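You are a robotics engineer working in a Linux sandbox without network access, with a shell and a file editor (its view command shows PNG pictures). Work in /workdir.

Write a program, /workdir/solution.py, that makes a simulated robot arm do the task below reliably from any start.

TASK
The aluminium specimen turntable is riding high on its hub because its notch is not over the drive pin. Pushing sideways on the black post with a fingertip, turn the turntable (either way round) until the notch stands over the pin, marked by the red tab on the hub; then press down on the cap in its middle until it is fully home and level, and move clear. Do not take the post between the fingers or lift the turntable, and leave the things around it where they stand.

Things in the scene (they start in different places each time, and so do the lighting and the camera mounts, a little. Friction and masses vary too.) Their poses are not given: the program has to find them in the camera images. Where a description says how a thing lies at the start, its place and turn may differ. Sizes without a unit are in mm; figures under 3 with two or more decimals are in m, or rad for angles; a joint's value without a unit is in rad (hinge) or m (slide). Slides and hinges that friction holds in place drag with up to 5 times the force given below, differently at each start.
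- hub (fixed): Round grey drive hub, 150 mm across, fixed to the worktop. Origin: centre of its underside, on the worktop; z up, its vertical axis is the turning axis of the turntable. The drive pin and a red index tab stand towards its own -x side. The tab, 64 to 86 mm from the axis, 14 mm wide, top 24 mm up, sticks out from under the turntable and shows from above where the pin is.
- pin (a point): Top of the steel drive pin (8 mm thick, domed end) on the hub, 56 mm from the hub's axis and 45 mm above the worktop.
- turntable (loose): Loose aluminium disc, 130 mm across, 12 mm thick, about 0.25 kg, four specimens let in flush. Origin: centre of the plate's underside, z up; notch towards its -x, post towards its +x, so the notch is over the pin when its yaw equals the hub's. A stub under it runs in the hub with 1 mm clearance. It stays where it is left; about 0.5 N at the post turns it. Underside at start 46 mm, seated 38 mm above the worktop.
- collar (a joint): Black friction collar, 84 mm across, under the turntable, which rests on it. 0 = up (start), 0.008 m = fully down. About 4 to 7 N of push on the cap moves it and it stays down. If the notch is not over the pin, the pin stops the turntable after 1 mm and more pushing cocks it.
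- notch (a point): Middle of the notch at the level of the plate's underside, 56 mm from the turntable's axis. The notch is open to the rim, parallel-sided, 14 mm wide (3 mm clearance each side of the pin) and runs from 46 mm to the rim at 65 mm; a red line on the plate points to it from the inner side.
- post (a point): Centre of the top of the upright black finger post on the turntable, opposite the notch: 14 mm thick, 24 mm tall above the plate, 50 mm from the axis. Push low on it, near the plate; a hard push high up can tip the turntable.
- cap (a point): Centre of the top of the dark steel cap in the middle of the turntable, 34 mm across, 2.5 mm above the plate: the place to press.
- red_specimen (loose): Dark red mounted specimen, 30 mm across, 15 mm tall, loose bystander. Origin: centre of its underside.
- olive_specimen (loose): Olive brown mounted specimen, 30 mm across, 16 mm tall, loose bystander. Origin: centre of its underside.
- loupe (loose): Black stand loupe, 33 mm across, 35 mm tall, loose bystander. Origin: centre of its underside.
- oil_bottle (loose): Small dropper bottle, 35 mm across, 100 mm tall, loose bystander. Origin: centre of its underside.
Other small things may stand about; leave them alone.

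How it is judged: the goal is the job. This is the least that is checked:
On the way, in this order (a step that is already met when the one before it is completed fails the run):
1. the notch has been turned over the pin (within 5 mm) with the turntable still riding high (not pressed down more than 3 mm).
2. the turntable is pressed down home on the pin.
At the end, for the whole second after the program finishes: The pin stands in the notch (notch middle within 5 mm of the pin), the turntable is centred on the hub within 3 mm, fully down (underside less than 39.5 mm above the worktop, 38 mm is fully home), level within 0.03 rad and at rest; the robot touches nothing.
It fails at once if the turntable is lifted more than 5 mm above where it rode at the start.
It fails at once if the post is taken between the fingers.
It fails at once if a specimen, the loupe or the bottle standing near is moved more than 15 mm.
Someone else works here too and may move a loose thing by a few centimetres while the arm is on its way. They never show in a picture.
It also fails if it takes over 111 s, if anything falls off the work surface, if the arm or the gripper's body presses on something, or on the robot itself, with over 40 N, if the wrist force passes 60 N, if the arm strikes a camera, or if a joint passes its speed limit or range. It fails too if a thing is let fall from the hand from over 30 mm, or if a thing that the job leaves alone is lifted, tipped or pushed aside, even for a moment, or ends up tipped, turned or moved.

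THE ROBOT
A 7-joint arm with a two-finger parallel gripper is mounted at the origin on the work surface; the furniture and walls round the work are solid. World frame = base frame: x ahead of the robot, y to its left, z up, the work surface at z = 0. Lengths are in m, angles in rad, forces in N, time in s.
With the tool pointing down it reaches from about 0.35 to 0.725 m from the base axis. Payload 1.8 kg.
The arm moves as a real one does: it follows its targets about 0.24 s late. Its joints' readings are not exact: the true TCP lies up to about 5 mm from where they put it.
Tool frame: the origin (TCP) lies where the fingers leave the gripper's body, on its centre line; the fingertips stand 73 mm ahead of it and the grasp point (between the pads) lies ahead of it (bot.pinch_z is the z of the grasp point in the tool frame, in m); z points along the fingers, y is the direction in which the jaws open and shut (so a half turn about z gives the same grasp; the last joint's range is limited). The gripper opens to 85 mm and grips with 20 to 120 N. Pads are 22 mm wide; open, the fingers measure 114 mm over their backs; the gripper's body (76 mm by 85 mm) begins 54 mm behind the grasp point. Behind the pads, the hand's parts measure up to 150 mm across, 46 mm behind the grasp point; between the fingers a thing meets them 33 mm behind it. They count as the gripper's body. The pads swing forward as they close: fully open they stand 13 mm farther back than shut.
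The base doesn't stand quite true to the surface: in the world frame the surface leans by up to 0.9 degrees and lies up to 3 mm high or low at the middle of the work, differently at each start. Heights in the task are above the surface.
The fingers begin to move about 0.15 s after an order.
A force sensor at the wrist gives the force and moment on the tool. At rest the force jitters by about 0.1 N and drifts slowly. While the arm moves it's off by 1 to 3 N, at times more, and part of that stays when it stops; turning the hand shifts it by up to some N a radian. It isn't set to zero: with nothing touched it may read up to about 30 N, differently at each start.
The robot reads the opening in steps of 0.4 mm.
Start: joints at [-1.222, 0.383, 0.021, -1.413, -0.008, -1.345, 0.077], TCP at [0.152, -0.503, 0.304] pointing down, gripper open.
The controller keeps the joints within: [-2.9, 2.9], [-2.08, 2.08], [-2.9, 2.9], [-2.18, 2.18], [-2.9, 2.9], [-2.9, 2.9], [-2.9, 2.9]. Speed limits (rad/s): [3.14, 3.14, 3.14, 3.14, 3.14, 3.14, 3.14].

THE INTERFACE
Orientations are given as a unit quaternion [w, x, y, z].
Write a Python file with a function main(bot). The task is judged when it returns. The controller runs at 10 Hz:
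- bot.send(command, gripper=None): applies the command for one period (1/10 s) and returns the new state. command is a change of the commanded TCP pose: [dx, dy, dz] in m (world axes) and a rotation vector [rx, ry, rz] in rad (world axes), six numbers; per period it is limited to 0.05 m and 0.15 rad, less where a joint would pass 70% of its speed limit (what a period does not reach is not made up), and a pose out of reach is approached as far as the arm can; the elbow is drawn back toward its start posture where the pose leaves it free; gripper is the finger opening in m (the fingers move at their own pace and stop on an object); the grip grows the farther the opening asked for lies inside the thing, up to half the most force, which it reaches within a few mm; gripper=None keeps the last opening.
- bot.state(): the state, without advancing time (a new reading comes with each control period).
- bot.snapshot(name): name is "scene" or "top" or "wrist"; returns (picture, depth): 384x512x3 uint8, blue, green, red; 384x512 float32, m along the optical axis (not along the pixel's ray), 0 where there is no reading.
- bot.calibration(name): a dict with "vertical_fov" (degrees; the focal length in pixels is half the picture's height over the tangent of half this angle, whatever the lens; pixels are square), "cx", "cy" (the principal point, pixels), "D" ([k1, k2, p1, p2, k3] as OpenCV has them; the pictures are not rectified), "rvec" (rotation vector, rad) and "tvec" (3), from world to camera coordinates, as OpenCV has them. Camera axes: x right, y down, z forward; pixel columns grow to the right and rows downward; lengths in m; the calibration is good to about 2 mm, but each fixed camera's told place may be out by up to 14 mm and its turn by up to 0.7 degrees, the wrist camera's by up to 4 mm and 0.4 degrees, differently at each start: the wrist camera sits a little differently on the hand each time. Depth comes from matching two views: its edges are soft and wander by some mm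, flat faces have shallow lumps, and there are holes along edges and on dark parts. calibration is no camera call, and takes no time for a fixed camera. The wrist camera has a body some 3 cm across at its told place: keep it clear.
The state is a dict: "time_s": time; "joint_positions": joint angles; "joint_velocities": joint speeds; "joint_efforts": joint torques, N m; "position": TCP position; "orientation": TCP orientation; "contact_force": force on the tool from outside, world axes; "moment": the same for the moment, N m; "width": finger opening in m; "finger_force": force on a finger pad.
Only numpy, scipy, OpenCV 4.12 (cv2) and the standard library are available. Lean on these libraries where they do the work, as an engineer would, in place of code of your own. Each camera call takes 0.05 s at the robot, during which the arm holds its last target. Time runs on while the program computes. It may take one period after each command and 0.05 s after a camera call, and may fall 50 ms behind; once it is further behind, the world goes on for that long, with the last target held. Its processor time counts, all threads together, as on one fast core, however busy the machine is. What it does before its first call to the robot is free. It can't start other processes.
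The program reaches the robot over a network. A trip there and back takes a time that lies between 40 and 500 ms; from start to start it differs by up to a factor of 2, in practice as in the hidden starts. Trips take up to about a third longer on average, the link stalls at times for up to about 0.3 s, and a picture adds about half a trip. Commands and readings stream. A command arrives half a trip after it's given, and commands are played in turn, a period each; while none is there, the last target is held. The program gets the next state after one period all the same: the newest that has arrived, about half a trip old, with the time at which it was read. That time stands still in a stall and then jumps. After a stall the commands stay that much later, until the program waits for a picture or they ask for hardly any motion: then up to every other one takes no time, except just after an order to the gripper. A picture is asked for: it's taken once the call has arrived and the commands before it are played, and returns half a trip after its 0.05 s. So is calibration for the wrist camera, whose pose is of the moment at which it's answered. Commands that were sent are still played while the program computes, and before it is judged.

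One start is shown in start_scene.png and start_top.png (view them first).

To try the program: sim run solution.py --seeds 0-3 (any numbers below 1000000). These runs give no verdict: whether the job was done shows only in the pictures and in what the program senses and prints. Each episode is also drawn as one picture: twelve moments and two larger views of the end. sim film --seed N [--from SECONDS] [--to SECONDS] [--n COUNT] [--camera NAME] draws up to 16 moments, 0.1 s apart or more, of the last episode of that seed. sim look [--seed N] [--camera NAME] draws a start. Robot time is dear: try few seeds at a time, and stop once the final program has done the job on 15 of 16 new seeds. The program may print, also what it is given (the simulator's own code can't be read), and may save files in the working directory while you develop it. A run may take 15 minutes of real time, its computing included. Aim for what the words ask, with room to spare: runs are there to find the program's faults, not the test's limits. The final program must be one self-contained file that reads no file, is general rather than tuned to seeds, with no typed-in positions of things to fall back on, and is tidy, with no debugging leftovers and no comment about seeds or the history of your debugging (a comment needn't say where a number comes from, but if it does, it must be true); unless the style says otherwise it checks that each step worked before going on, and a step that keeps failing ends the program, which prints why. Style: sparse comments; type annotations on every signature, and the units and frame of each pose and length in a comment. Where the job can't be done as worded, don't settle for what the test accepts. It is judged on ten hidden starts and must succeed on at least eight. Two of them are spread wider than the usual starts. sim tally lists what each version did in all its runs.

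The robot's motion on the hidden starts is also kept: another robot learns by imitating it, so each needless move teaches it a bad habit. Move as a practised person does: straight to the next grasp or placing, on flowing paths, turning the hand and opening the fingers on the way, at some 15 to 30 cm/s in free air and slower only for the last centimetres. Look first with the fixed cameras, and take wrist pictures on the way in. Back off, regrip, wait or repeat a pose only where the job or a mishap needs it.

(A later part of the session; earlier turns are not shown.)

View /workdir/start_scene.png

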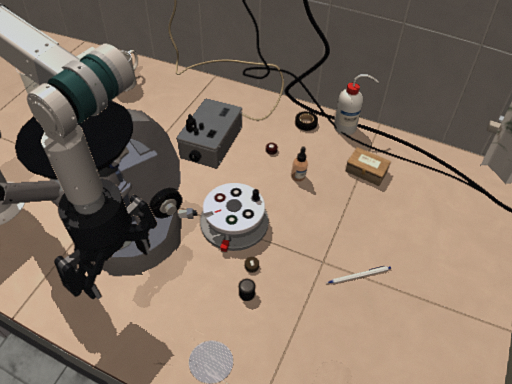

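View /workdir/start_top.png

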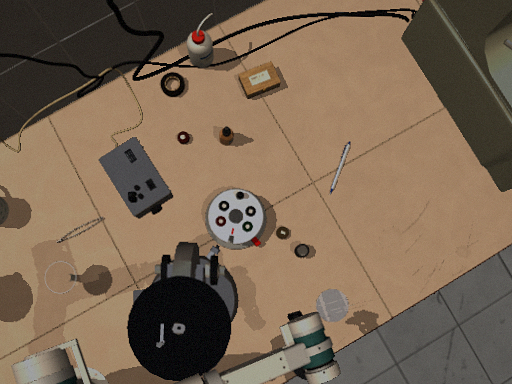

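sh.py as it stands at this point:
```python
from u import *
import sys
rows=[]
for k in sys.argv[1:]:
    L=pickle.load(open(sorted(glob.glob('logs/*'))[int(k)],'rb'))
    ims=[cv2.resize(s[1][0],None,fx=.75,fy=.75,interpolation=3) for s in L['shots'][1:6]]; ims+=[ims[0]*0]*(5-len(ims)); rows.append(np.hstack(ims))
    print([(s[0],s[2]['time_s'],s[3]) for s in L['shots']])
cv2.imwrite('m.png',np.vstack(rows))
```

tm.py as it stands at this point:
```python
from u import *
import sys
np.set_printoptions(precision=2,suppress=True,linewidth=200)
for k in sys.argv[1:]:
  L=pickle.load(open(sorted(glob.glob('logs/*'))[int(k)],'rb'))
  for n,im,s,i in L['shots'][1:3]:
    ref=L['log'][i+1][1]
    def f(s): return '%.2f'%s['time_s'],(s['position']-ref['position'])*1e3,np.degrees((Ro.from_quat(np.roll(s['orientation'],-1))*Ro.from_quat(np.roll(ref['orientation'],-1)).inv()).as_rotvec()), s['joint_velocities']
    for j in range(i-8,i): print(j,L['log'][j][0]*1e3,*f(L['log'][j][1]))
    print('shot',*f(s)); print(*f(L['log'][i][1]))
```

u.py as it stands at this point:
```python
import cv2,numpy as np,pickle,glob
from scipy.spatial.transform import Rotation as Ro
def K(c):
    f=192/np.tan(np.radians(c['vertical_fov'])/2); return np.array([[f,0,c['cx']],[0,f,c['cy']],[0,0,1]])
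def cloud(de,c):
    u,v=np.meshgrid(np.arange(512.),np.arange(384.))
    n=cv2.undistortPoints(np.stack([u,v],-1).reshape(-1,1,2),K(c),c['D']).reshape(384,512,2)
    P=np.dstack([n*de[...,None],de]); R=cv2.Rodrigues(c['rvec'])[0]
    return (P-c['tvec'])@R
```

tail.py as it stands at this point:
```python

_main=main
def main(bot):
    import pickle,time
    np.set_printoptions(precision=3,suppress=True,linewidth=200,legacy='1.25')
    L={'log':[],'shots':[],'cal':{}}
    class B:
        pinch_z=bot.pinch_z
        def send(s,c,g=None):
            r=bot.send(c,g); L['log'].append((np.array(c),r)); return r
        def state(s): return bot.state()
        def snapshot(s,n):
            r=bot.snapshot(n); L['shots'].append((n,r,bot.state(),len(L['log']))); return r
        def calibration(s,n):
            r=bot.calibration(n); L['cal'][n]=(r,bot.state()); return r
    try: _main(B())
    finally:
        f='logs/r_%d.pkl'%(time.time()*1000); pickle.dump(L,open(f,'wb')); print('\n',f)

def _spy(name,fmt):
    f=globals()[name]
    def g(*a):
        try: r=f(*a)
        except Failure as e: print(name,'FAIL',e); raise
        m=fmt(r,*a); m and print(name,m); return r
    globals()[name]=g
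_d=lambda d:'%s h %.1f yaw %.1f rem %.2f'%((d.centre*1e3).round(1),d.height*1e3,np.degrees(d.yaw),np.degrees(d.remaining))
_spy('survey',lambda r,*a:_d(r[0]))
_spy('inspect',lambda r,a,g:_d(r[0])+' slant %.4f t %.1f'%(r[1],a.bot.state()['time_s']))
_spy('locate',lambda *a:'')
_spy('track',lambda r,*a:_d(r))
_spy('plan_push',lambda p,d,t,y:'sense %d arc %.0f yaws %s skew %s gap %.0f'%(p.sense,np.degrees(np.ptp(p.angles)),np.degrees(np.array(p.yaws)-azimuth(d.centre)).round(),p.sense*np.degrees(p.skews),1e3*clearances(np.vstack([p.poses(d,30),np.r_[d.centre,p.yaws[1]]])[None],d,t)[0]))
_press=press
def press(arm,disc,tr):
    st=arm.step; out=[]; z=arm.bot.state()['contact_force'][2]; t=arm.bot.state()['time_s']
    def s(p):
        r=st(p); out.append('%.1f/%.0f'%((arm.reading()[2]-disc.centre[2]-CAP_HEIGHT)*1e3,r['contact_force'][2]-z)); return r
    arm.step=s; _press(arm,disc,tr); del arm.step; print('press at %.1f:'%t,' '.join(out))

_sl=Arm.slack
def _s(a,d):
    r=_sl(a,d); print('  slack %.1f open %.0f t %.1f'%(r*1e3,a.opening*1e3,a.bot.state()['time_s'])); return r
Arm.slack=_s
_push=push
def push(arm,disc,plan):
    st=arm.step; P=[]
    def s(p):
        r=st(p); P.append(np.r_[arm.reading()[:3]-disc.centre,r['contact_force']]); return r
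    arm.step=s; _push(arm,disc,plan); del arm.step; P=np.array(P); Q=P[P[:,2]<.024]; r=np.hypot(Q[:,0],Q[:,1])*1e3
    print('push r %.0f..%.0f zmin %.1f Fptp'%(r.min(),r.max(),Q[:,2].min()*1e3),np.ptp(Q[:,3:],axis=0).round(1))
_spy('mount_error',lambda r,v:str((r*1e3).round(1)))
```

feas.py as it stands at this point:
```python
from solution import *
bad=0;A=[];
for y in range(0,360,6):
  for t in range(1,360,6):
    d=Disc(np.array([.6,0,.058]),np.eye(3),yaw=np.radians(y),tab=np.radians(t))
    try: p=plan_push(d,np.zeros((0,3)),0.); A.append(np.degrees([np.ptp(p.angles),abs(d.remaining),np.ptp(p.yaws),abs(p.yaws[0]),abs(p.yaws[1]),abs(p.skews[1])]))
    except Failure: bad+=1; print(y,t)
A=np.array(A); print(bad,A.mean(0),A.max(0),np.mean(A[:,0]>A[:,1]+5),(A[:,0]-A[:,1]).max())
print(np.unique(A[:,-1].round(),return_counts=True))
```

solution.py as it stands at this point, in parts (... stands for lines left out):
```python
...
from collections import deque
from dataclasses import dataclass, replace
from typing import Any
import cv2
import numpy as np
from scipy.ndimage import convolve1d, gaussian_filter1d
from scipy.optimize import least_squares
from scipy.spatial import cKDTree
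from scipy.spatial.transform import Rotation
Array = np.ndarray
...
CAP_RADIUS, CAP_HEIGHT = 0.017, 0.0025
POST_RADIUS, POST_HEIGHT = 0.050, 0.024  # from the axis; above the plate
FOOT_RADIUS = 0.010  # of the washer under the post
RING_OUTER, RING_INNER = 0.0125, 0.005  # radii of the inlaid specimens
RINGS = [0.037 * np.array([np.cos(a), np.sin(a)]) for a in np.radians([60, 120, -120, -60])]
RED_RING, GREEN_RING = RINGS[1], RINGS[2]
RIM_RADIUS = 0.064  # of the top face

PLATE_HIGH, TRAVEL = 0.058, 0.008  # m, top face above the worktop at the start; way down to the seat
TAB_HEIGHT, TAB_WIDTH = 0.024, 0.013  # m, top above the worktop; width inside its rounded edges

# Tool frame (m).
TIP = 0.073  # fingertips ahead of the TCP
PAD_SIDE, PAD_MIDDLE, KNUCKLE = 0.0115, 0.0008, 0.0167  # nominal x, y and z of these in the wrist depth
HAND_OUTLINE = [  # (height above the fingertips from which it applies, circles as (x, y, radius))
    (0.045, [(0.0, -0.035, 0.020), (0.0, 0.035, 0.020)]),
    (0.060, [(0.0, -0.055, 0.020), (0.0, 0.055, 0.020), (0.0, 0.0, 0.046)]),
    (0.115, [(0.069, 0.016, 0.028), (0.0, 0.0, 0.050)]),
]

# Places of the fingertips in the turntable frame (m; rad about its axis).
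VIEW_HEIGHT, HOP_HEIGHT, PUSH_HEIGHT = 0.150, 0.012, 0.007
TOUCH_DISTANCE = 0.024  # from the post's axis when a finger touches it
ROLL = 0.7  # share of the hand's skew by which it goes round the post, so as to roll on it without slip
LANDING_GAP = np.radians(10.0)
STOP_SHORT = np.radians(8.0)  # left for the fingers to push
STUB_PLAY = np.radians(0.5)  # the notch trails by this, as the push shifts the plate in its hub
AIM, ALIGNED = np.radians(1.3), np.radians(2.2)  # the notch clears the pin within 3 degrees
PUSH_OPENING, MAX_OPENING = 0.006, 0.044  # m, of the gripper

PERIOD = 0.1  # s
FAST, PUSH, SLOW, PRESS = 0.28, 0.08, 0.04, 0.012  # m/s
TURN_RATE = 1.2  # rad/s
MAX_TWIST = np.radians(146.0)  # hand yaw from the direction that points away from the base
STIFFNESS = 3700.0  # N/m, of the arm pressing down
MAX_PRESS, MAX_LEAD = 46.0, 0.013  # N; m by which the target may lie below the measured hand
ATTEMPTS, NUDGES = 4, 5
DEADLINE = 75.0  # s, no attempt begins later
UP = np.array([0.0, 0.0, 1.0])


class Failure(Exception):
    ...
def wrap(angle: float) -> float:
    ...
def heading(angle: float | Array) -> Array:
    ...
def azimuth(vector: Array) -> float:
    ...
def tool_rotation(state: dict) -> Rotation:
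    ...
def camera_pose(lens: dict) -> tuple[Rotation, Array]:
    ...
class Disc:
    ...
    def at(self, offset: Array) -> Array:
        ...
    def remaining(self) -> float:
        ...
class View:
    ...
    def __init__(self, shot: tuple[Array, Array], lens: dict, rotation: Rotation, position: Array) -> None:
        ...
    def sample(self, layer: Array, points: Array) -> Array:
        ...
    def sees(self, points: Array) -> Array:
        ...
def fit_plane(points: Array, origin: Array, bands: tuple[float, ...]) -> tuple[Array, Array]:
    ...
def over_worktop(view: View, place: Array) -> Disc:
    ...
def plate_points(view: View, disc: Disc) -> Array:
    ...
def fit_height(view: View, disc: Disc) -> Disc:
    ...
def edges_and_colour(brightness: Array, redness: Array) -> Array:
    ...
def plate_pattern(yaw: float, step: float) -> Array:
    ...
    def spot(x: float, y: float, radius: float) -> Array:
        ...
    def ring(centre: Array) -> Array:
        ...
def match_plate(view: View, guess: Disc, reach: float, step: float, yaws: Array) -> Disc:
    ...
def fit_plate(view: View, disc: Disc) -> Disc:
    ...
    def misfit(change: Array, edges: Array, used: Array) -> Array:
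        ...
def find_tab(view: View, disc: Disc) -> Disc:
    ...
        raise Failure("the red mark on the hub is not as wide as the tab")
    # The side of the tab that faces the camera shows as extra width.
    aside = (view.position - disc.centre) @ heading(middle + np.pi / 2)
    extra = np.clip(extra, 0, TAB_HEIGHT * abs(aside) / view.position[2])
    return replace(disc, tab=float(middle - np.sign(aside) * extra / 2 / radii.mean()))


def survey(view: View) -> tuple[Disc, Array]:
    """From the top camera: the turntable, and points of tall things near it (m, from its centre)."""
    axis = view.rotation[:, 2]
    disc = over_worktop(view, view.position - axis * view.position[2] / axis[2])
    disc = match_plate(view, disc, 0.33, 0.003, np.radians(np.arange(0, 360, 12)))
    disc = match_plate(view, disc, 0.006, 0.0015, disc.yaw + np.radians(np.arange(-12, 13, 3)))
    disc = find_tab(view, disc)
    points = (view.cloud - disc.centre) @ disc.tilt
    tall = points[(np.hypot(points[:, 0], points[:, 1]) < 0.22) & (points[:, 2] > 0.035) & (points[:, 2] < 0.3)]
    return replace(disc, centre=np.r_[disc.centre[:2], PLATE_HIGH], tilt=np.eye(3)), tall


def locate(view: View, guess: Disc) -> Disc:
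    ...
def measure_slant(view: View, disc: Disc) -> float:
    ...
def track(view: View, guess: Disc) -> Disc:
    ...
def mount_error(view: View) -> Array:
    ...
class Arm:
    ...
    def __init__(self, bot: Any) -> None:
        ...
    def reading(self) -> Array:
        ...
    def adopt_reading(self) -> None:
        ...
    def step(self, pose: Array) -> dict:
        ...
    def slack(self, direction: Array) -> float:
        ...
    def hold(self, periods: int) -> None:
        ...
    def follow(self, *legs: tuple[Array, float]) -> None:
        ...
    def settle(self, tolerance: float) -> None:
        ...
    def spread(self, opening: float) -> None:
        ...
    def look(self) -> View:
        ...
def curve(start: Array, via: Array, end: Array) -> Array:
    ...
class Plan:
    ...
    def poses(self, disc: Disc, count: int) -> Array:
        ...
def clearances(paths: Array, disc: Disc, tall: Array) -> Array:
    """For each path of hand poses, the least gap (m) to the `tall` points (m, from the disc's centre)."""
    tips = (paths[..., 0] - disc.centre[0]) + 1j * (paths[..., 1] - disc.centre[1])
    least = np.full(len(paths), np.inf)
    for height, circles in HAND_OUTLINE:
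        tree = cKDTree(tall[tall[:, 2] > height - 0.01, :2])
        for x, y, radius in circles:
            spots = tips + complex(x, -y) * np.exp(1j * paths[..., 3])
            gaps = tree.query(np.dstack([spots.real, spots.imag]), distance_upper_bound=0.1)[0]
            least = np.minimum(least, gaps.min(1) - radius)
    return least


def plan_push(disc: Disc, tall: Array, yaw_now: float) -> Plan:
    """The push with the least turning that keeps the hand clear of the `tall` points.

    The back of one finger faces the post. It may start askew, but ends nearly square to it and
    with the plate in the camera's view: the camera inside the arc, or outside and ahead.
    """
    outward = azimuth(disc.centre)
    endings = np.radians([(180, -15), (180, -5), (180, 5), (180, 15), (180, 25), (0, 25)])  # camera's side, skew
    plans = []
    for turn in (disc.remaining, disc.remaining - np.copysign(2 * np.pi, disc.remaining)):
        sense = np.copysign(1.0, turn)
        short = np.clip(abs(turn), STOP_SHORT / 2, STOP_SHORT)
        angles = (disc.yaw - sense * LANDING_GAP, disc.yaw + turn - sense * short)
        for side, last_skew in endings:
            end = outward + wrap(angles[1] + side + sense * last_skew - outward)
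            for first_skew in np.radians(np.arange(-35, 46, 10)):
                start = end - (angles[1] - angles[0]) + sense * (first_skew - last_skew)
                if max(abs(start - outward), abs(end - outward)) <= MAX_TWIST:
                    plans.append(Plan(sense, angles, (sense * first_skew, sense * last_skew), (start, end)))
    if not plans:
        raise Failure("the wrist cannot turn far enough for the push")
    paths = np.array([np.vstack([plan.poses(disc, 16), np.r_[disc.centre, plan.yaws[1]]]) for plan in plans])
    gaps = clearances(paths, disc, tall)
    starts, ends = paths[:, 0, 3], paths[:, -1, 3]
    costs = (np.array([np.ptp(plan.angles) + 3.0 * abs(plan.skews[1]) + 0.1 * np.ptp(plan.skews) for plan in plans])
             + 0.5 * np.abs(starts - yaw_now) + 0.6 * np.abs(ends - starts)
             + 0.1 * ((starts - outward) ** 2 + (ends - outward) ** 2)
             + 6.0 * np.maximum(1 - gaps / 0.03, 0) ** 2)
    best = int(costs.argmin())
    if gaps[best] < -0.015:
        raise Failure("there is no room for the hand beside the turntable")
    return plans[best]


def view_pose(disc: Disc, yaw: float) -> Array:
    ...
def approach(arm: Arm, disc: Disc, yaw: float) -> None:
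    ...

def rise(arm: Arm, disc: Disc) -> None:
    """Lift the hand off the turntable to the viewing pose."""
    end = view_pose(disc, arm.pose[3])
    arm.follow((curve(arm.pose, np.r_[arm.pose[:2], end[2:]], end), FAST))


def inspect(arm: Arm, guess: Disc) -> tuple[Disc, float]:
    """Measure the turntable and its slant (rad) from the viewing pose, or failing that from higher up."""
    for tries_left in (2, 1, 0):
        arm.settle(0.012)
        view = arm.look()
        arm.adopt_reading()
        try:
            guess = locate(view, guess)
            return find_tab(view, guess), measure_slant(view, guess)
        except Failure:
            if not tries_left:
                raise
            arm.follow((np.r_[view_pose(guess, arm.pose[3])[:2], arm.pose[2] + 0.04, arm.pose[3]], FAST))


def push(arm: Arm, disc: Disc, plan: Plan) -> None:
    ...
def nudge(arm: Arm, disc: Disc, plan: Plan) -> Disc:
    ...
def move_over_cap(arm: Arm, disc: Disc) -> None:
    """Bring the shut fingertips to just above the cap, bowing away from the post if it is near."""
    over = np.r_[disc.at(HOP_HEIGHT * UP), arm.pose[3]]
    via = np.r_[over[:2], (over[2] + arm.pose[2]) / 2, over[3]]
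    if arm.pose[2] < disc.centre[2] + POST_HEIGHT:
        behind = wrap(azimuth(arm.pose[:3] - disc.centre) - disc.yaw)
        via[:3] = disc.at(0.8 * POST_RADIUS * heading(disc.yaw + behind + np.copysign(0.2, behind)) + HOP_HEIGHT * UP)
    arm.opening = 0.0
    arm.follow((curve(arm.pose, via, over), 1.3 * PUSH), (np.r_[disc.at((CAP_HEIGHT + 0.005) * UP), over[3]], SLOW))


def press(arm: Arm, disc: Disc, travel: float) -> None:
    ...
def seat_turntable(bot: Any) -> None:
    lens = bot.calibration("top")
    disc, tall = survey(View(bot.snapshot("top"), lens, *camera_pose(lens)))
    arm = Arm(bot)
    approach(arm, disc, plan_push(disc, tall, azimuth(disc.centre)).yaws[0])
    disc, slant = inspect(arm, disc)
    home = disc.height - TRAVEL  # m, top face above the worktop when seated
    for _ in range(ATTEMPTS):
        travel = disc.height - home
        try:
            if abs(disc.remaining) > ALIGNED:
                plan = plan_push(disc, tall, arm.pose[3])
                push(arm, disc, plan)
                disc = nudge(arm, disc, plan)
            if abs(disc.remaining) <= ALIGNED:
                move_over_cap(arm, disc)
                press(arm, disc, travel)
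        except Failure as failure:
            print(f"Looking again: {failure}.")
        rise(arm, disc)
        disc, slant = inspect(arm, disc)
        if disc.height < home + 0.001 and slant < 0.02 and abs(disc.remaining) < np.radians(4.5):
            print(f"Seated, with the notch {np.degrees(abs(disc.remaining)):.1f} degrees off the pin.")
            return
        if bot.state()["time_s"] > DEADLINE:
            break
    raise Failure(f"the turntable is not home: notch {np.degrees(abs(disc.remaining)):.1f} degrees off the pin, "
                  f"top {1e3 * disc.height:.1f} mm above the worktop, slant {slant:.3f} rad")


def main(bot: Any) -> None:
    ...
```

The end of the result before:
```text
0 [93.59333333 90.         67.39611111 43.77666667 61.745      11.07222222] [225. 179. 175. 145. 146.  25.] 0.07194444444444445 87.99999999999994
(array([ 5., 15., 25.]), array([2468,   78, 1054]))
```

```bash
cd /workdir; cat solution.py tail.py > dev.py; for s in 23 17 30 26; do sim run dev.py --seeds $s; done; python3 sh.py -4 -3 -2 -1 >/dev/null
```

View /workdir/m.png

```text
seed 23: ran (19.67 s, 1.03 s of it while the program computed)
  peaks (forces smoothed over 0.04 s; joint_speed as a share of its limit): {'wrist_N': 20.59, 'joint_speed': 0.3}
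  printed:
    survey [ 440.5 -350.6   58. ] h 58.0 yaw 33.0 rem -165.85
    plan_push sense -1 arc 168 yaws [  37. -111.] skew [45. 25.] gap 53
    mount_error [ 0.3  0.2 -4.7]
    inspect [ 441.9 -341.7   59.9] h 57.1 yaw 35.0 rem -166.90 slant 0.0007 t 4.5
    plan_push sense -1 arc 169 yaws [  38. -111.] skew [45. 25.] gap 53
    push r 58..66 zmin 3.5 Fptp [2.5 4.3 2. ]
    track [ 440.1 -338.3   59.7] h 56.9 yaw -120.0 rem -12.42
      slack 0.0 open 6 t 10.7
    track [ 440.3 -338.    59.8] h 56.9 yaw -132.2 rem -0.18
      slack 0.1 open 26 t 12.4
    press at 13.7: 8.2/1 7.1/1 6.4/1 5.6/1 5.0/1 4.1/1 3.4/1 2.8/1 2.1/1 1.3/1 -0.4/1 -0.5/9 -1.0/10 -2.2/10 -3.4/10 -4.4/10 -5.7/10 -6.7/10 -7.8/10 -8.5/12 -8.5/14
    inspect [ 442.7 -337.4   51.9] h 49.1 yaw 228.1 rem 0.22 slant 0.0018 t 18.2
    Seated, with the notch 0.2 degrees off the pin.
    
     logs/r_1799215686061.pkl
seed 23 drawn, picture: /workdir/pics/film_26_23.png
1 run
seed 17: ran (17.36 s, 1.11 s of it while the program computed)
  peaks (forces smoothed over 0.04 s; joint_speed as a share of its limit): {'wrist_N': 17.99, 'joint_speed': 0.26}
  printed:
    survey [ 453.7 -339.7   58. ] h 58.0 yaw 240.0 rem 79.33
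    plan_push sense 1 arc 81 yaws [-48.  13.] skew [45. 25.] gap 56
    mount_error [ 3.3 -0.7 -3.9]
    inspect [ 469.5 -344.9   58.6] h 57.2 yaw 241.0 rem 79.35 slant 0.0011 t 3.6
    plan_push sense 1 arc 81 yaws [-48.  14.] skew [45. 25.] gap 58
    push r 60..66 zmin 3.5 Fptp [1.2 1.6 1.3]
    track [ 471.6 -347.3   58.9] h 57.4 yaw 316.8 rem 4.05
      slack 1.5 open 6 t 7.6
    track [ 470.5 -345.1   58.8] h 57.3 yaw 316.8 rem 3.99
      slack 0.1 open 15 t 9.0
    track [ 470.5 -345.2   58.7] h 57.3 yaw 321.9 rem -1.04
      slack 0.7 open 21 t 10.4
    press at 11.7: 6.7/-0 5.8/-0 5.1/0 4.7/0 4.3/0 4.1/0 3.8/0 2.5/0 0.7/0 -0.3/5 -0.5/10 -1.3/9 -2.3/9 -3.4/10 -4.6/9 -5.6/10 -6.6/9 -7.5/10 -8.5/12 -8.5/14
    inspect [ 471.2 -346.5   50.9] h 49.2 yaw 322.2 rem -1.89 slant 0.0020 t 15.9
    Seated, with the notch 1.9 degrees off the pin.
    
     logs/r_1799215711049.pkl
seed 17 drawn, picture: /workdir/pics/film_27_17.png
1 run
seed 30: ran (16.78 s, 0.96 s of it while the program computed)
  peaks (forces smoothed over 0.04 s; joint_speed as a share of its limit): {'wrist_N': 19.93, 'joint_speed': 0.39}
  printed:
    survey [ 455.8 -372.7   58. ] h 58.0 yaw 156.0 rem -133.45
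    plan_push sense -1 arc 135 yaws [   0. -105.] skew [25. -5.] gap 30
    mount_error [-1.5 -0.4  0.8]
    inspect [ 471.1 -363.2   56.1] h 57.4 yaw 158.1 rem -134.77 slant 0.0015 t 3.4
    plan_push sense -1 arc 137 yaws [   1. -106.] skew [25. -5.] gap 30
    push r 54..63 zmin 4.0 Fptp [1.6 1.8 1.6]
    track [ 470.6 -363.8   56. ] h 57.3 yaw 30.3 rem -7.44
      slack 0.4 open 6 t 8.6
    track [ 470.3 -363.8   56.1] h 57.4 yaw 24.1 rem -1.24
      slack 0.0 open 20 t 10.0
    press at 11.2: 9.0/1 7.5/0 6.4/0 5.2/0 4.4/0 3.6/0 2.8/0 1.6/0 -0.2/1 -0.3/6 -0.3/9 -1.0/9 -2.2/9 -3.2/9 -4.4/9 -5.4/9 -6.4/9 -7.4/9 -8.3/9 -8.4/13 -8.4/15
    inspect [ 470.6 -363.8   48.3] h 49.4 yaw 24.1 rem -1.37 slant 0.0022 t 15.4
    Seated, with the notch 1.4 degrees off the pin.
    
     logs/r_1799215732436.pkl
seed 30 drawn, picture: /workdir/pics/film_28_30.png
1 run
seed 26: ran (20.03 s, 1.07 s of it while the program computed)
  peaks (forces smoothed over 0.04 s; joint_speed as a share of its limit): {'wrist_N': 17.85, 'joint_speed': 0.32}
  printed:
    survey [ 467.9 -475.9   58. ] h 58.0 yaw 225.0 rem -151.95
    plan_push sense -1 arc 154 yaws [ 55. -48.] skew [45. -5.] gap inf
    mount_error [-1.9 -0.5 -2.1]
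    inspect [ 492.8 -476.8   55.6] h 57.4 yaw 227.5 rem -152.12 slant 0.0020 t 4.1
    plan_push sense -1 arc 154 yaws [ 57. -48.] skew [45. -5.] gap inf
    push r 52..69 zmin 3.0 Fptp [1.6 1.3 1.6]
    track [ 488.3 -480.    55. ] h 56.8 yaw 80.9 rem -5.97
      slack 0.0 open 6 t 9.4
    track [ 488.7 -480.2   55.2] h 57.0 yaw 76.3 rem -1.39
      slack 0.0 open 16 t 11.0
    track [ 488.7 -480.1   55.2] h 57.0 yaw 74.7 rem 0.18
      slack 0.0 open 19 t 12.4
    press at 13.6: 8.6/-0 7.8/-0 6.7/-0 5.9/-0 5.3/-0 4.3/0 3.4/-0 2.8/-0 2.1/-0 1.2/-0 0.2/3 0.1/6 0.1/8 -0.5/9 -1.6/9 -2.7/9 -4.0/9 -5.0/9 -6.1/9 -7.0/9 -7.6/9 -7.9/9 -7.9/11 -7.9/12 -7.9/13 -8.0/13
    inspect [ 488.1 -479.5   47.6] h 49.4 yaw 75.1 rem -0.37 slant 0.0010 t 18.6
    Seated, with the notch 0.4 degrees off the pin.
    
     logs/r_1799215755844.pkl
seed 26 drawn, picture: /workdir/pics/film_29_26.png
1 run
```

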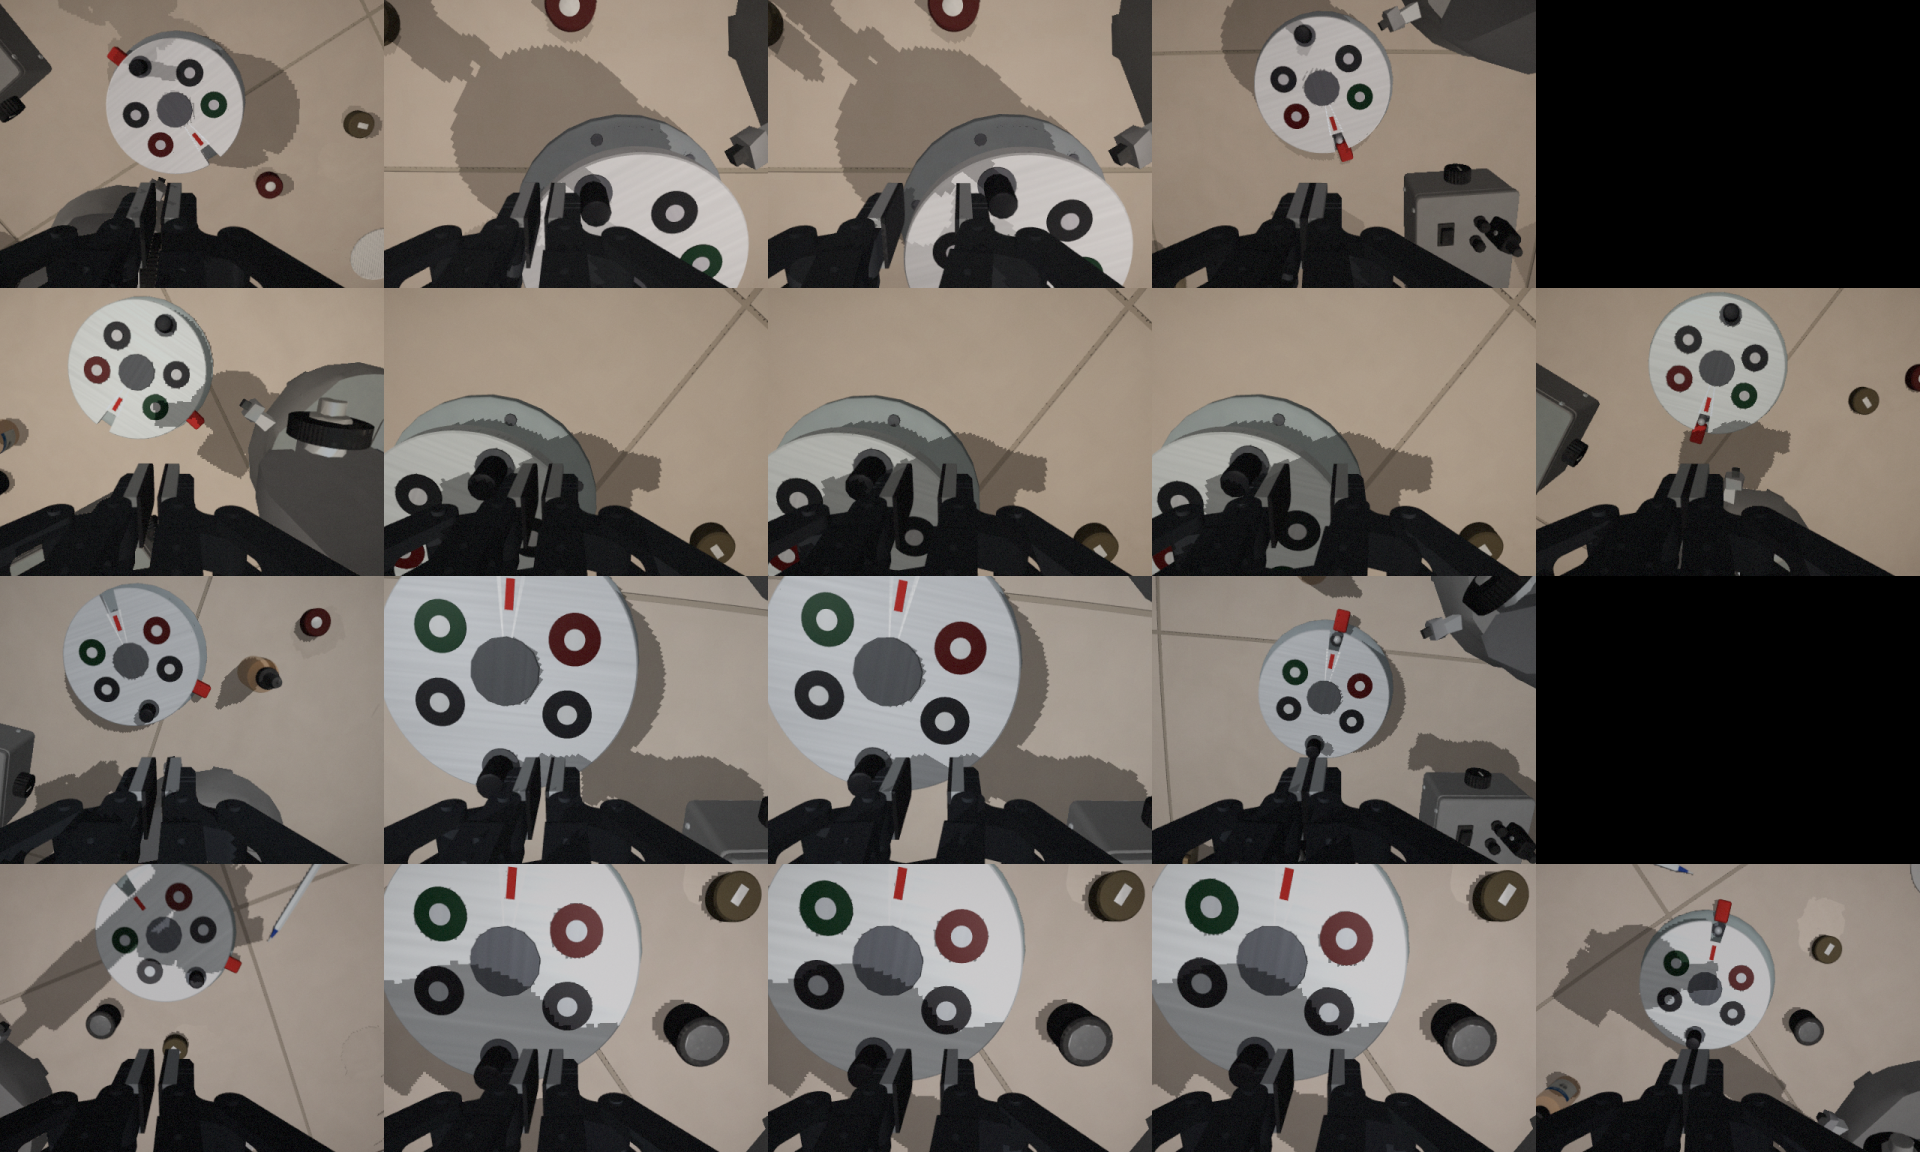

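```bash
cd /workdir; python3 - <<'E'
s=open('solution.py').read()
def rep(a,b):
    global s
    assert s.count(a)==1,a
    s=s.replace(a,b)
rep("STOP_SHORT = np.radians(8.0)","STOP_SHORT = np.radians(9.0)")
rep("(CAP_HEIGHT + 0.005) * UP","(CAP_HEIGHT + 0.004) * UP")
a=s.index("HAND_OUTLINE = ["); b=s.index("# Places of the fingertips")
s=s[:a]+'''HAND_OUTLINE = [  # (height over the plate above which things can meet it, circles as (x, y, radius))
    (0.000, [(0.0, -0.006, 0.014), (0.0, 0.006, 0.014)]),
    (0.048, [(0.0, -0.055, 0.020), (0.0, 0.055, 0.020), (0.0, 0.0, 0.046)]),
    (0.105, [(0.069, 0.016, 0.028), (0.0, 0.0, 0.050)]),
]

'''+s[b:]
rep("tall[:, 2] > height - 0.01","tall[:, 2] > height")
rep('''def survey(''','''def tall_things(view: View, disc: Disc, ceiling: float) -> Array:
    """Points (m, from the plate's centre) of things round the hub, between the plate and `ceiling` (m)."""
    points = (view.cloud - disc.centre) @ disc.tilt
    radius = np.hypot(points[:, 0], points[:, 1])
    keep = (radius > 0.08) & (radius < 0.22) & (points[:, 2] > 0.008) & (points[:, 2] < ceiling)
    points = points[keep & view.sees(view.cloud[None])[0]]
    spacing = 3 * (view.position[2] - disc.centre[2]) / view.matrix[0, 0]  # m, of the cloud's points
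    return points[cKDTree(points).query_ball_point(points, 2 * spacing, return_length=True) >= 5]


def survey(''')
rep('''    points = (view.cloud - disc.centre) @ disc.tilt
    tall = points[(np.hypot(points[:, 0], points[:, 1]) < 0.22) & (points[:, 2] > 0.035) & (points[:, 2] < 0.3)]
    return replace(disc, centre=np.r_[disc.centre[:2], PLATE_HIGH], tilt=np.eye(3)), tall
''','''    return replace(disc, centre=np.r_[disc.centre[:2], PLATE_HIGH], tilt=np.eye(3)), tall_things(view, disc, 0.3)
''')
rep('''def inspect(arm: Arm, guess: Disc) -> tuple[Disc, float]:
    """Measure the turntable and its slant (rad) from the viewing pose, or failing that from higher up."""''','''def inspect(arm: Arm, guess: Disc) -> tuple[Disc, View]:
    """Measure the turntable and the tab from the viewing pose, or failing that from higher up."""''')
rep("return find_tab(view, guess), measure_slant(view, guess)","return find_tab(view, guess), view")
rep('''    disc, slant = inspect(arm, disc)
    home''','''    disc, view = inspect(arm, disc)
    home''')
rep("plan = plan_push(disc, tall, arm.pose[3])","plan = plan_push(disc, np.vstack([tall, tall_things(view, disc, 0.06)]), arm.pose[3])")
rep('''        disc, slant = inspect(arm, disc)
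''','''        disc, view = inspect(arm, disc)
        slant = measure_slant(view, disc)
''')
open('solution.py','w').write(s)
t=open('tail.py').read()
t=t.replace("%(r[1],a.bot","%(measure_slant(r[1],r[0]),a.bot")
open('tail.py','w').write(t)
E
cat > obs.py <<'E'
import solution as S, pickle, glob, numpy as np, cv2
ims=[]; seen=set()
for f in sorted(glob.glob('logs/*'))[2:]:
    L=pickle.load(open(f,'rb'))
    if len(L['shots'])<2: continue
    lens,st=L['cal']['wrist']; r,p=S.camera_pose(lens); tt=S.tool_rotation(st).inv(); sh=L['shots'][1]; T=S.tool_rotation(sh[2])
    v=S.View(sh[1],lens,T*tt*r,sh[2]['position']+T.apply(tt.apply(p-st['position'])))
    l=L['cal']['top'][0]; d,tall=S.survey(S.View(L['shots'][0][1],l,*S.camera_pose(l))); k=tuple(d.centre.round(3))
    if k in seen: continue
    seen.add(k); p0=S.plan_push(d,tall,S.azimuth(d.centre)); d=S.find_tab(v,S.locate(v,d)); w=S.tall_things(v,d,.06)
    p1=S.plan_push(d,np.vstack([tall,w]),p0.yaws[0]); g=S.clearances(p1.poses(d,30)[None],d,np.vstack([tall,w]))[0]
    print(f[-10:-4],np.degrees(p0.yaws).round(),np.degrees(p1.yaws).round(),'arc %.0f rem %.0f gap %.0f'%(np.degrees(np.ptp(p1.angles)),np.degrees(d.remaining),g*1e3))
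    im=np.full((330,330,3),255,'u1'); px=lambda q:(int(165-q[1]*750),int(165-q[0]*750))
    cv2.circle(im,(165,165),49,(0,0,0))
    for q in tall: cv2.circle(im,px(q),2,(255,200,150) if q[2]<.048 else (255,0,0),-1)
    for q in w: cv2.circle(im,px(q),1,(150,150,255) if q[2]<.048 else (0,0,255),-1)
    for q in p1.poses(d,30): cv2.circle(im,px(q[:3]-d.centre),2,(0,150,0),-1)
    ims.append(im)
while len(ims)%5: ims.append(ims[0]*0)
cv2.imwrite('m.png',np.vstack([np.hstack(ims[i:i+5]) for i in range(0,len(ims),5)]))
E
python3 obs.py
cat > pr.py <<'E'
import solution as S, numpy as np
for drag in (4,10,25,38):
  for delay in (2,4,7):
    for k in (2800,4300):
      class A:
        pose=np.array([0,0,.0065,0]); z=.0075; f=0; cap=.0025; q=[.0065]*delay; peak=0; n=0; x=.0075
        def __init__(s): s.bot=s; s.q=list(s.q)
        def state(s): return {'contact_force':[0,0,s.f]}
        def reading(s): return np.array([0,0,s.z,0])
        def step(s,p):
            s.pose=p; s.q.append(p[2]); s.x+=.55*(s.q.pop(0)-s.x); s.n+=1
            s.cap=max(min(s.cap,s.x+drag/k),-.0055); s.z=max(s.x,s.cap); s.f=k*(s.z-s.x); s.peak=max(s.peak,s.f); return s.state()
      a=A(); S.press(a,S.Disc(np.zeros(3),np.eye(3)),.008); n=a.n
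      for _ in range(delay+2): a.step(a.pose)
      print('drag',drag,'delay',delay,'k',k,'steps',n,'travel %.1f peak %.0f'%((.0025-a.cap)*1e3,a.peak))
E
python3 pr.py
```

View /workdir/m.png

```text
463458 [-121.  -33.] [-121.  -33.] arc 138 rem 137 gap inf
467699 [ -44. -144.] [ -43. -144.] arc 120 rem -119 gap inf
673255 [ -38. -139.] [ -36. -136.] arc 150 rem -149 gap inf
673698 [ -11. -107.] [  -9. -106.] arc 118 rem -117 gap inf
676872 [-151.    7.] [-148.    9.] arc 207 rem -154 gap 44
801888 [-181.  -84.] [109. -54.] arc 213 rem 148 gap 34
834409 [-62.   9.] [-70.   9.] arc 90 rem 89 gap 4
878348 [-14. -26.] [-14. -25.] arc 31 rem -30 gap inf
914205 [-17. -17.] [-16. -16.] arc 10 rem -8 gap inf
278721 [-157.  -15.] [-156.  -14.] arc 162 rem 161 gap 32
450531 [  -2. -149.] [   0. -148.] arc 168 rem -167 gap 56
476779 [-74.  93.] [-84.  84.] arc 147 rem 146 gap 18
711049 [-85. -25.] [-84. -24.] arc 80 rem 79 gap 45
732436 [ -49. -143.] [ -57. -143.] arc 136 rem -135 gap 36
755844 [ 10. -93.] [ 13. -91.] arc 153 rem -152 gap inf
drag 4 delay 2 k 2800 steps 16 travel 8.0 peak 13
drag 4 delay 2 k 4300 steps 15 travel 8.0 peak 15
drag 4 delay 4 k 2800 steps 18 travel 8.0 peak 15
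drag 4 delay 4 k 4300 steps 17 travel 8.0 peak 19
drag 4 delay 7 k 2800 steps 21 travel 8.0 peak 16
drag 4 delay 7 k 4300 steps 20 travel 8.0 peak 24
drag 10 delay 2 k 2800 steps 20 travel 8.0 peak 18
drag 10 delay 2 k 4300 steps 17 travel 8.0 peak 22
drag 10 delay 4 k 2800 steps 22 travel 8.0 peak 19
drag 10 delay 4 k 4300 steps 19 travel 8.0 peak 25
drag 10 delay 7 k 2800 steps 24 travel 8.0 peak 21
drag 10 delay 7 k 4300 steps 21 travel 8.0 peak 28
drag 25 delay 2 k 2800 steps 34 travel 8.0 peak 31
drag 25 delay 2 k 4300 steps 27 travel 8.0 peak 37
drag 25 delay 4 k 2800 steps 35 travel 8.0 peak 34
drag 25 delay 4 k 4300 steps 26 travel 8.0 peak 39
drag 25 delay 7 k 2800 steps 40 travel 8.0 peak 36
drag 25 delay 7 k 4300 steps 28 travel 8.0 peak 43
drag 38 delay 2 k 2800 steps 100 travel 0.0 peak 36
drag 38 delay 2 k 4300 steps 52 travel 8.0 peak 45
drag 38 delay 4 k 2800 steps 100 travel 0.0 peak 36
drag 38 delay 4 k 4300 steps 47 travel 8.0 peak 47
drag 38 delay 7 k 2800 steps 100 travel 0.0 peak 36
drag 38 delay 7 k 4300 steps 47 travel 8.0 peak 50
```

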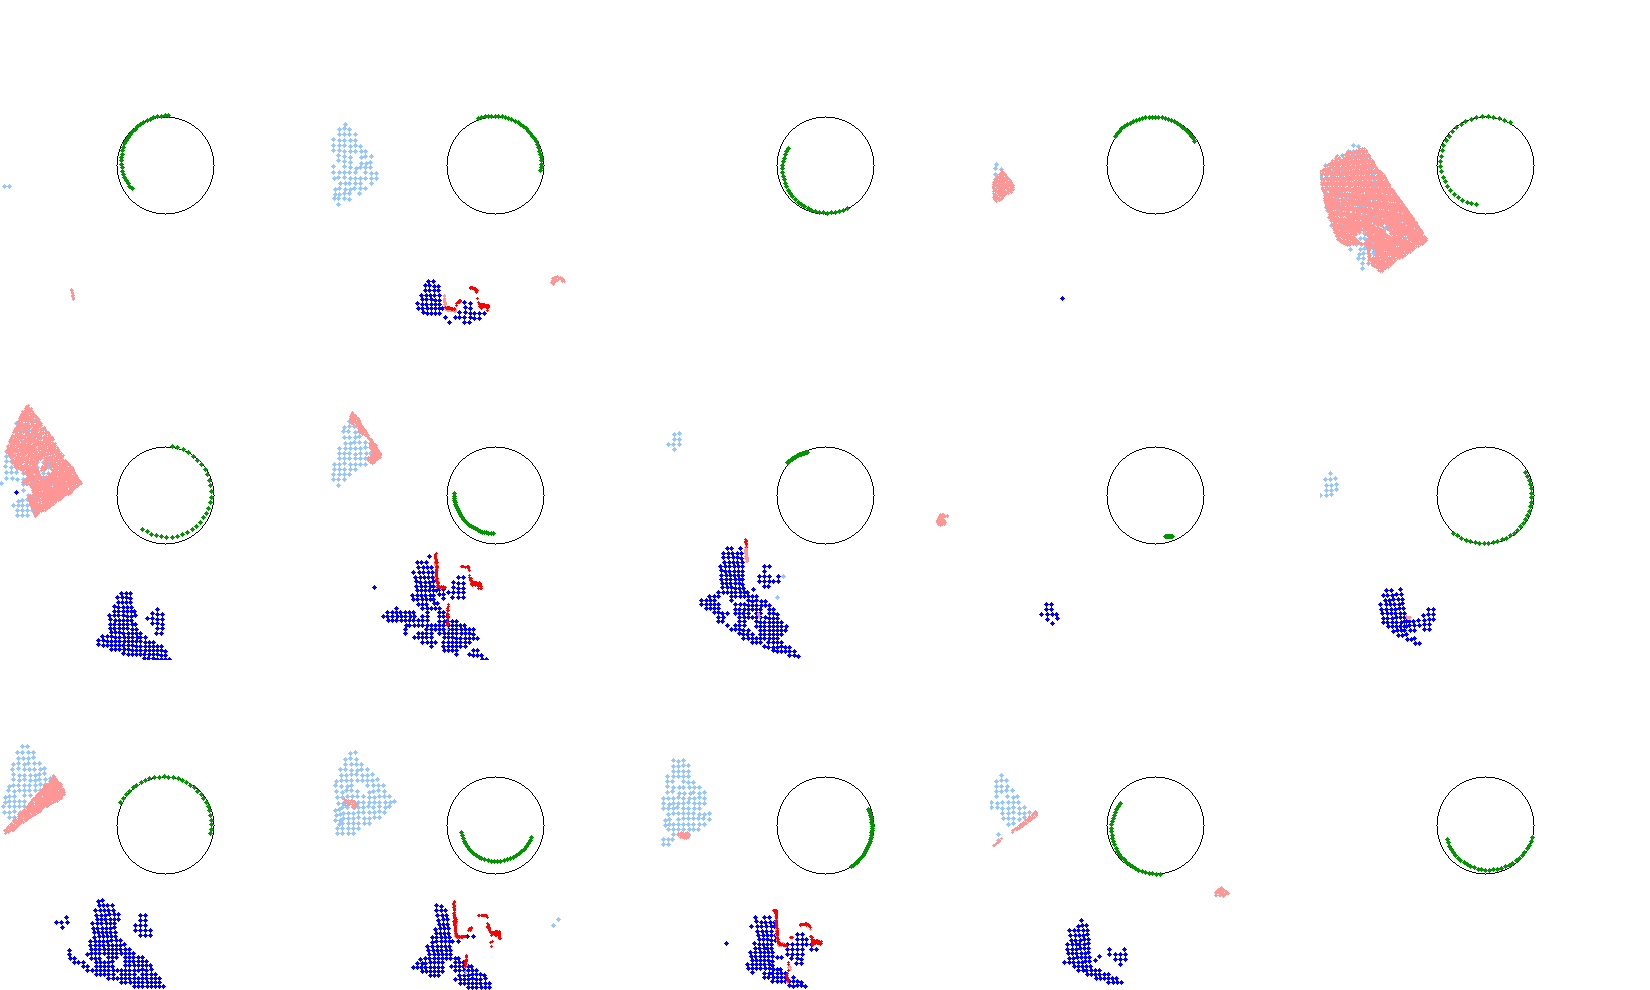

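```bash
cd /workdir; python3 - <<'E'
s=open('solution.py').read()
def rep(a,b):
    global s
    assert s.count(a)==1,a
    s=s.replace(a,b)
rep("yaw_now: float) -> Plan:","yaw_now: float, max_twist: float) -> Plan:")
rep("<= MAX_TWIST:","<= max_twist:")
rep("MAX_TWIST = np.radians(146.0)  # hand yaw from the direction that points away from the base","MAX_TWIST = np.radians(149.0)  # hand yaw from the direction that points away from the base\nTWIST_RESERVE = np.radians(7.0)  # for the error of the top camera")
rep("plan_push(disc, tall, azimuth(disc.centre))","plan_push(disc, tall, azimuth(disc.centre), MAX_TWIST - TWIST_RESERVE)")
rep("0.06)]), arm.pose[3])","0.06)]), arm.pose[3], MAX_TWIST)")
rep("LANDING_GAP = np.radians(10.0)","LANDING_GAP = np.radians(14.0)")
rep("46.0, 0.013","46.0, 0.014")
open('solution.py','w').write(s)
E
sed -i 's/lambda p,d,t,y:/lambda p,d,t,y,m:/' tail.py; sed -i 's/np.zeros((0,3)),0.)/np.zeros((0,3)),0.,MAX_TWIST-TWIST_RESERVE)/; s/range(0,360,6)/range(0,360,3)/;s/range(1,360,6)/range(1,360,3)/' feas.py; python3 feas.py | tail -5; python3 tm.py -1 | head -11
```

```text
357 352
357 355
357 358
230 [95.45031757 88.91284404 68.61792519 44.36725476 60.58637968 11.32321807] [229. 179. 179. 140. 141.  25.] 0.19237826393789698 92.99999999999991
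(array([ 5., 15., 25.]), array([9564,  252, 4354]))
16 [ 0.5   0.34 -0.09  0.    0.    3.6 ] 2.59 [-45.18 -20.53   6.89] [  0.15  -0.44 -17.38] [ 0.21  0.15  0.2   0.18 -0.14 -0.06 -0.77]
17 [0. 0. 0. 0. 0. 0.] 2.69 [-27.99 -13.73   4.59] [  0.17  -0.45 -11.37] [ 0.2   0.11  0.15  0.12 -0.11 -0.04 -0.66]
18 [0. 0. 0. 0. 0. 0.] 2.78 [-14.62  -7.09   2.84] [ 0.17 -0.44 -6.84] [ 0.21  0.08  0.06  0.08 -0.07 -0.02 -0.52]
19 [0. 0. 0. 0. 0. 0.] 2.89 [-2.91 -0.17  1.2 ] [ 0.39 -0.62 -3.03] [ 0.12  0.05  0.02  0.05 -0.12 -0.   -0.34]
20 [0. 0. 0. 0. 0. 0.] 2.98 [0.42 1.04 0.73] [ 0.16 -0.42 -1.32] [ 0.07  0.03 -0.04  0.04  0.   -0.02 -0.2 ]
21 [0. 0. 0. 0. 0. 0.] 3.09 [1.75 1.52 0.35] [ 0.08 -0.27 -0.37] [ 0.05  0.02 -0.07  0.03  0.   -0.   -0.1 ]
22 [0. 0. 0. 0. 0. 0.] 3.18 [1.24 0.93 0.21] [ 0.02 -0.16 -0.12] [ 0.04  0.01 -0.11  0.02  0.05 -0.   -0.07]
23 [0. 0. 0. 0. 0. 0.] 3.29 [-0.89 -0.69  0.08] [-0.1   0.05 -0.19] [ 0.01  0.01 -0.05  0.02 -0.05 -0.04 -0.05]
shot 3.81 [ 3.59  3.15 -0.14] [ 0.28 -0.24  0.4 ] [ 0.05  0.   -0.06  0.01 -0.01  0.   -0.01]
4.17 [ 1.25  0.97 -0.07] [ 0.09 -0.12  0.11] [-0.02  0.   -0.01 -0.   -0.    0.    0.  ]
63 [0. 0. 0. 0. 0. 0.] 8.07 [-4.9  -0.24 -1.66] [0.09 0.2  1.64] [ 0.01  0.01  0.    0.03  0.01 -0.02  0.31]
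```

```bash
cd /workdir; python3 -c "
from u import *
np.set_printoptions(precision=2,suppress=True,linewidth=200)
for f in sorted(glob.glob('logs/*')):
  L=pickle.load(open(f,'rb')); sh=L['shots']
  if len(sh)<4: continue
  n,im,s,i=sh[3]; C=np.array([c for c,_ in L['log'][:i]]); R=Ro.identity()
  for c in C: R=Ro.from_rotvec(c[3:])*R
  R0=R.inv()*Ro.from_quat(np.roll(s['orientation'],-1)); s0=sh[0][2]
  e=lambda R:(R*Ro.from_euler('x',np.pi)).as_euler('xyz',degrees=True)
  print((s['position']-C[:,:3].sum(0))*1e3,e(R0),'   first reading',s0['position']*1e3,e(Ro.from_quat(np.roll(s0['orientation'],-1))))
"
```

```text
[ 152.57 -501.99  303.83] [  0.05  -0.03 -73.09]    first reading [ 157.   -500.48  298.92] [  0.77   0.54 -72.83]
[ 152.42 -502.04  303.87] [  0.06   0.02 -73.1 ]    first reading [ 154.39 -501.78  303.33] [  0.48   0.07 -73.02]
[ 152.18 -502.55  304.55] [ -0.01  -0.07 -73.15]    first reading [ 154.39 -501.78  303.33] [  0.48   0.07 -73.02]
[ 151.98 -502.56  303.92] [ -0.    -0.01 -73.11]    first reading [ 157.66 -498.95  301.92] [  0.77   0.4  -72.77]
[ 151.98 -502.51  303.88] [ -0.01   0.   -73.17]    first reading [ 158.3  -499.92  301.89] [  0.8    0.13 -73.14]
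[ 152.13 -502.78  303.98] [  0.05  -0.04 -73.06]    first reading [ 157.55 -500.09  298.95] [  0.72   0.59 -72.66]
[ 152.14 -502.33  303.87] [  0.01  -0.01 -73.15]    first reading [ 155.08 -500.86  301.95] [  0.74   0.14 -73.17]
[ 152.11 -502.35  303.86] [  0.     0.01 -73.16]    first reading [ 155.46 -501.37  298.91] [  0.76   0.45 -73.19]
[ 152.19 -502.52  303.88] [ -0.02  -0.02 -73.16]    first reading [ 156.7  -501.96  303.54] [  0.3   -0.12 -73.02]
[ 151.94 -503.1   303.82] [ -0.02  -0.07 -73.22]    first reading [ 158.13 -500.04  301.84] [  0.78   0.12 -72.61]
[ 152.43 -502.06  303.91] [  0.03  -0.01 -73.1 ]    first reading [ 155.66 -501.29  303.44] [  0.47   0.09 -72.68]
[ 152.61 -501.68  303.83] [  0.01   0.01 -73.02]    first reading [ 158.13 -500.04  301.84] [  0.78   0.12 -72.61]
[ 150.3  -502.79  303.89] [ -0.06   0.11 -73.23]    first reading [ 155.66 -501.29  303.44] [  0.47   0.09 -72.68]
[ 152.25 -502.25  303.85] [  0.02  -0.01 -73.14]    first reading [ 155.46 -501.37  298.91] [  0.76   0.45 -73.19]
[ 151.94 -502.43  303.86] [ -0.02  -0.01 -73.17]    first reading [ 158.13 -500.04  301.84] [  0.78   0.12 -72.61]
[ 151.86 -502.54  303.9 ] [ -0.01  -0.03 -73.17]    first reading [ 154.72 -501.72  299.21] [  0.49   0.42 -73.04]
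[ 151.24 -503.01  305.17] [ -0.07  -0.02 -73.22]    first reading [ 155.66 -501.29  303.44] [  0.47   0.09 -72.68]
[ 151.95 -502.73  303.9 ] [ -0.03  -0.01 -73.18]    first reading [ 158.13 -500.04  301.84] [  0.78   0.12 -72.61]
[ 151.91 -502.52  303.91] [ -0.02  -0.02 -73.15]    first reading [ 157.66 -498.95  301.92] [  0.77   0.4  -72.77]
[ 152.02 -502.52  303.89] [ -0.    0.  -73.4]    first reading [ 157.91 -500.1   301.92] [  0.76   0.11 -72.69]
[ 151.99 -502.6   303.88] [  0.01   0.02 -73.16]    first reading [ 155.33 -500.86  301.93] [  0.76   0.13 -73.11]
[ 152.01 -502.51  303.88] [ -0.01   0.   -73.17]    first reading [ 157.91 -500.1   301.92] [  0.76   0.11 -72.69]
[ 152.11 -502.72  303.93] [ -0.03  -0.03 -73.16]    first reading [ 156.84 -499.85  302.04] [  0.48   0.27 -72.81]
[ 151.92 -502.61  303.9 ] [ -0.01  -0.01 -73.17]    first reading [ 158.55 -501.08  303.18] [  0.82  -0.09 -72.63]
[ 152.02 -502.51  303.88] [ -0.     0.   -73.16]    first reading [ 155.94 -502.57  300.33] [  0.77   0.21 -73.19]
```

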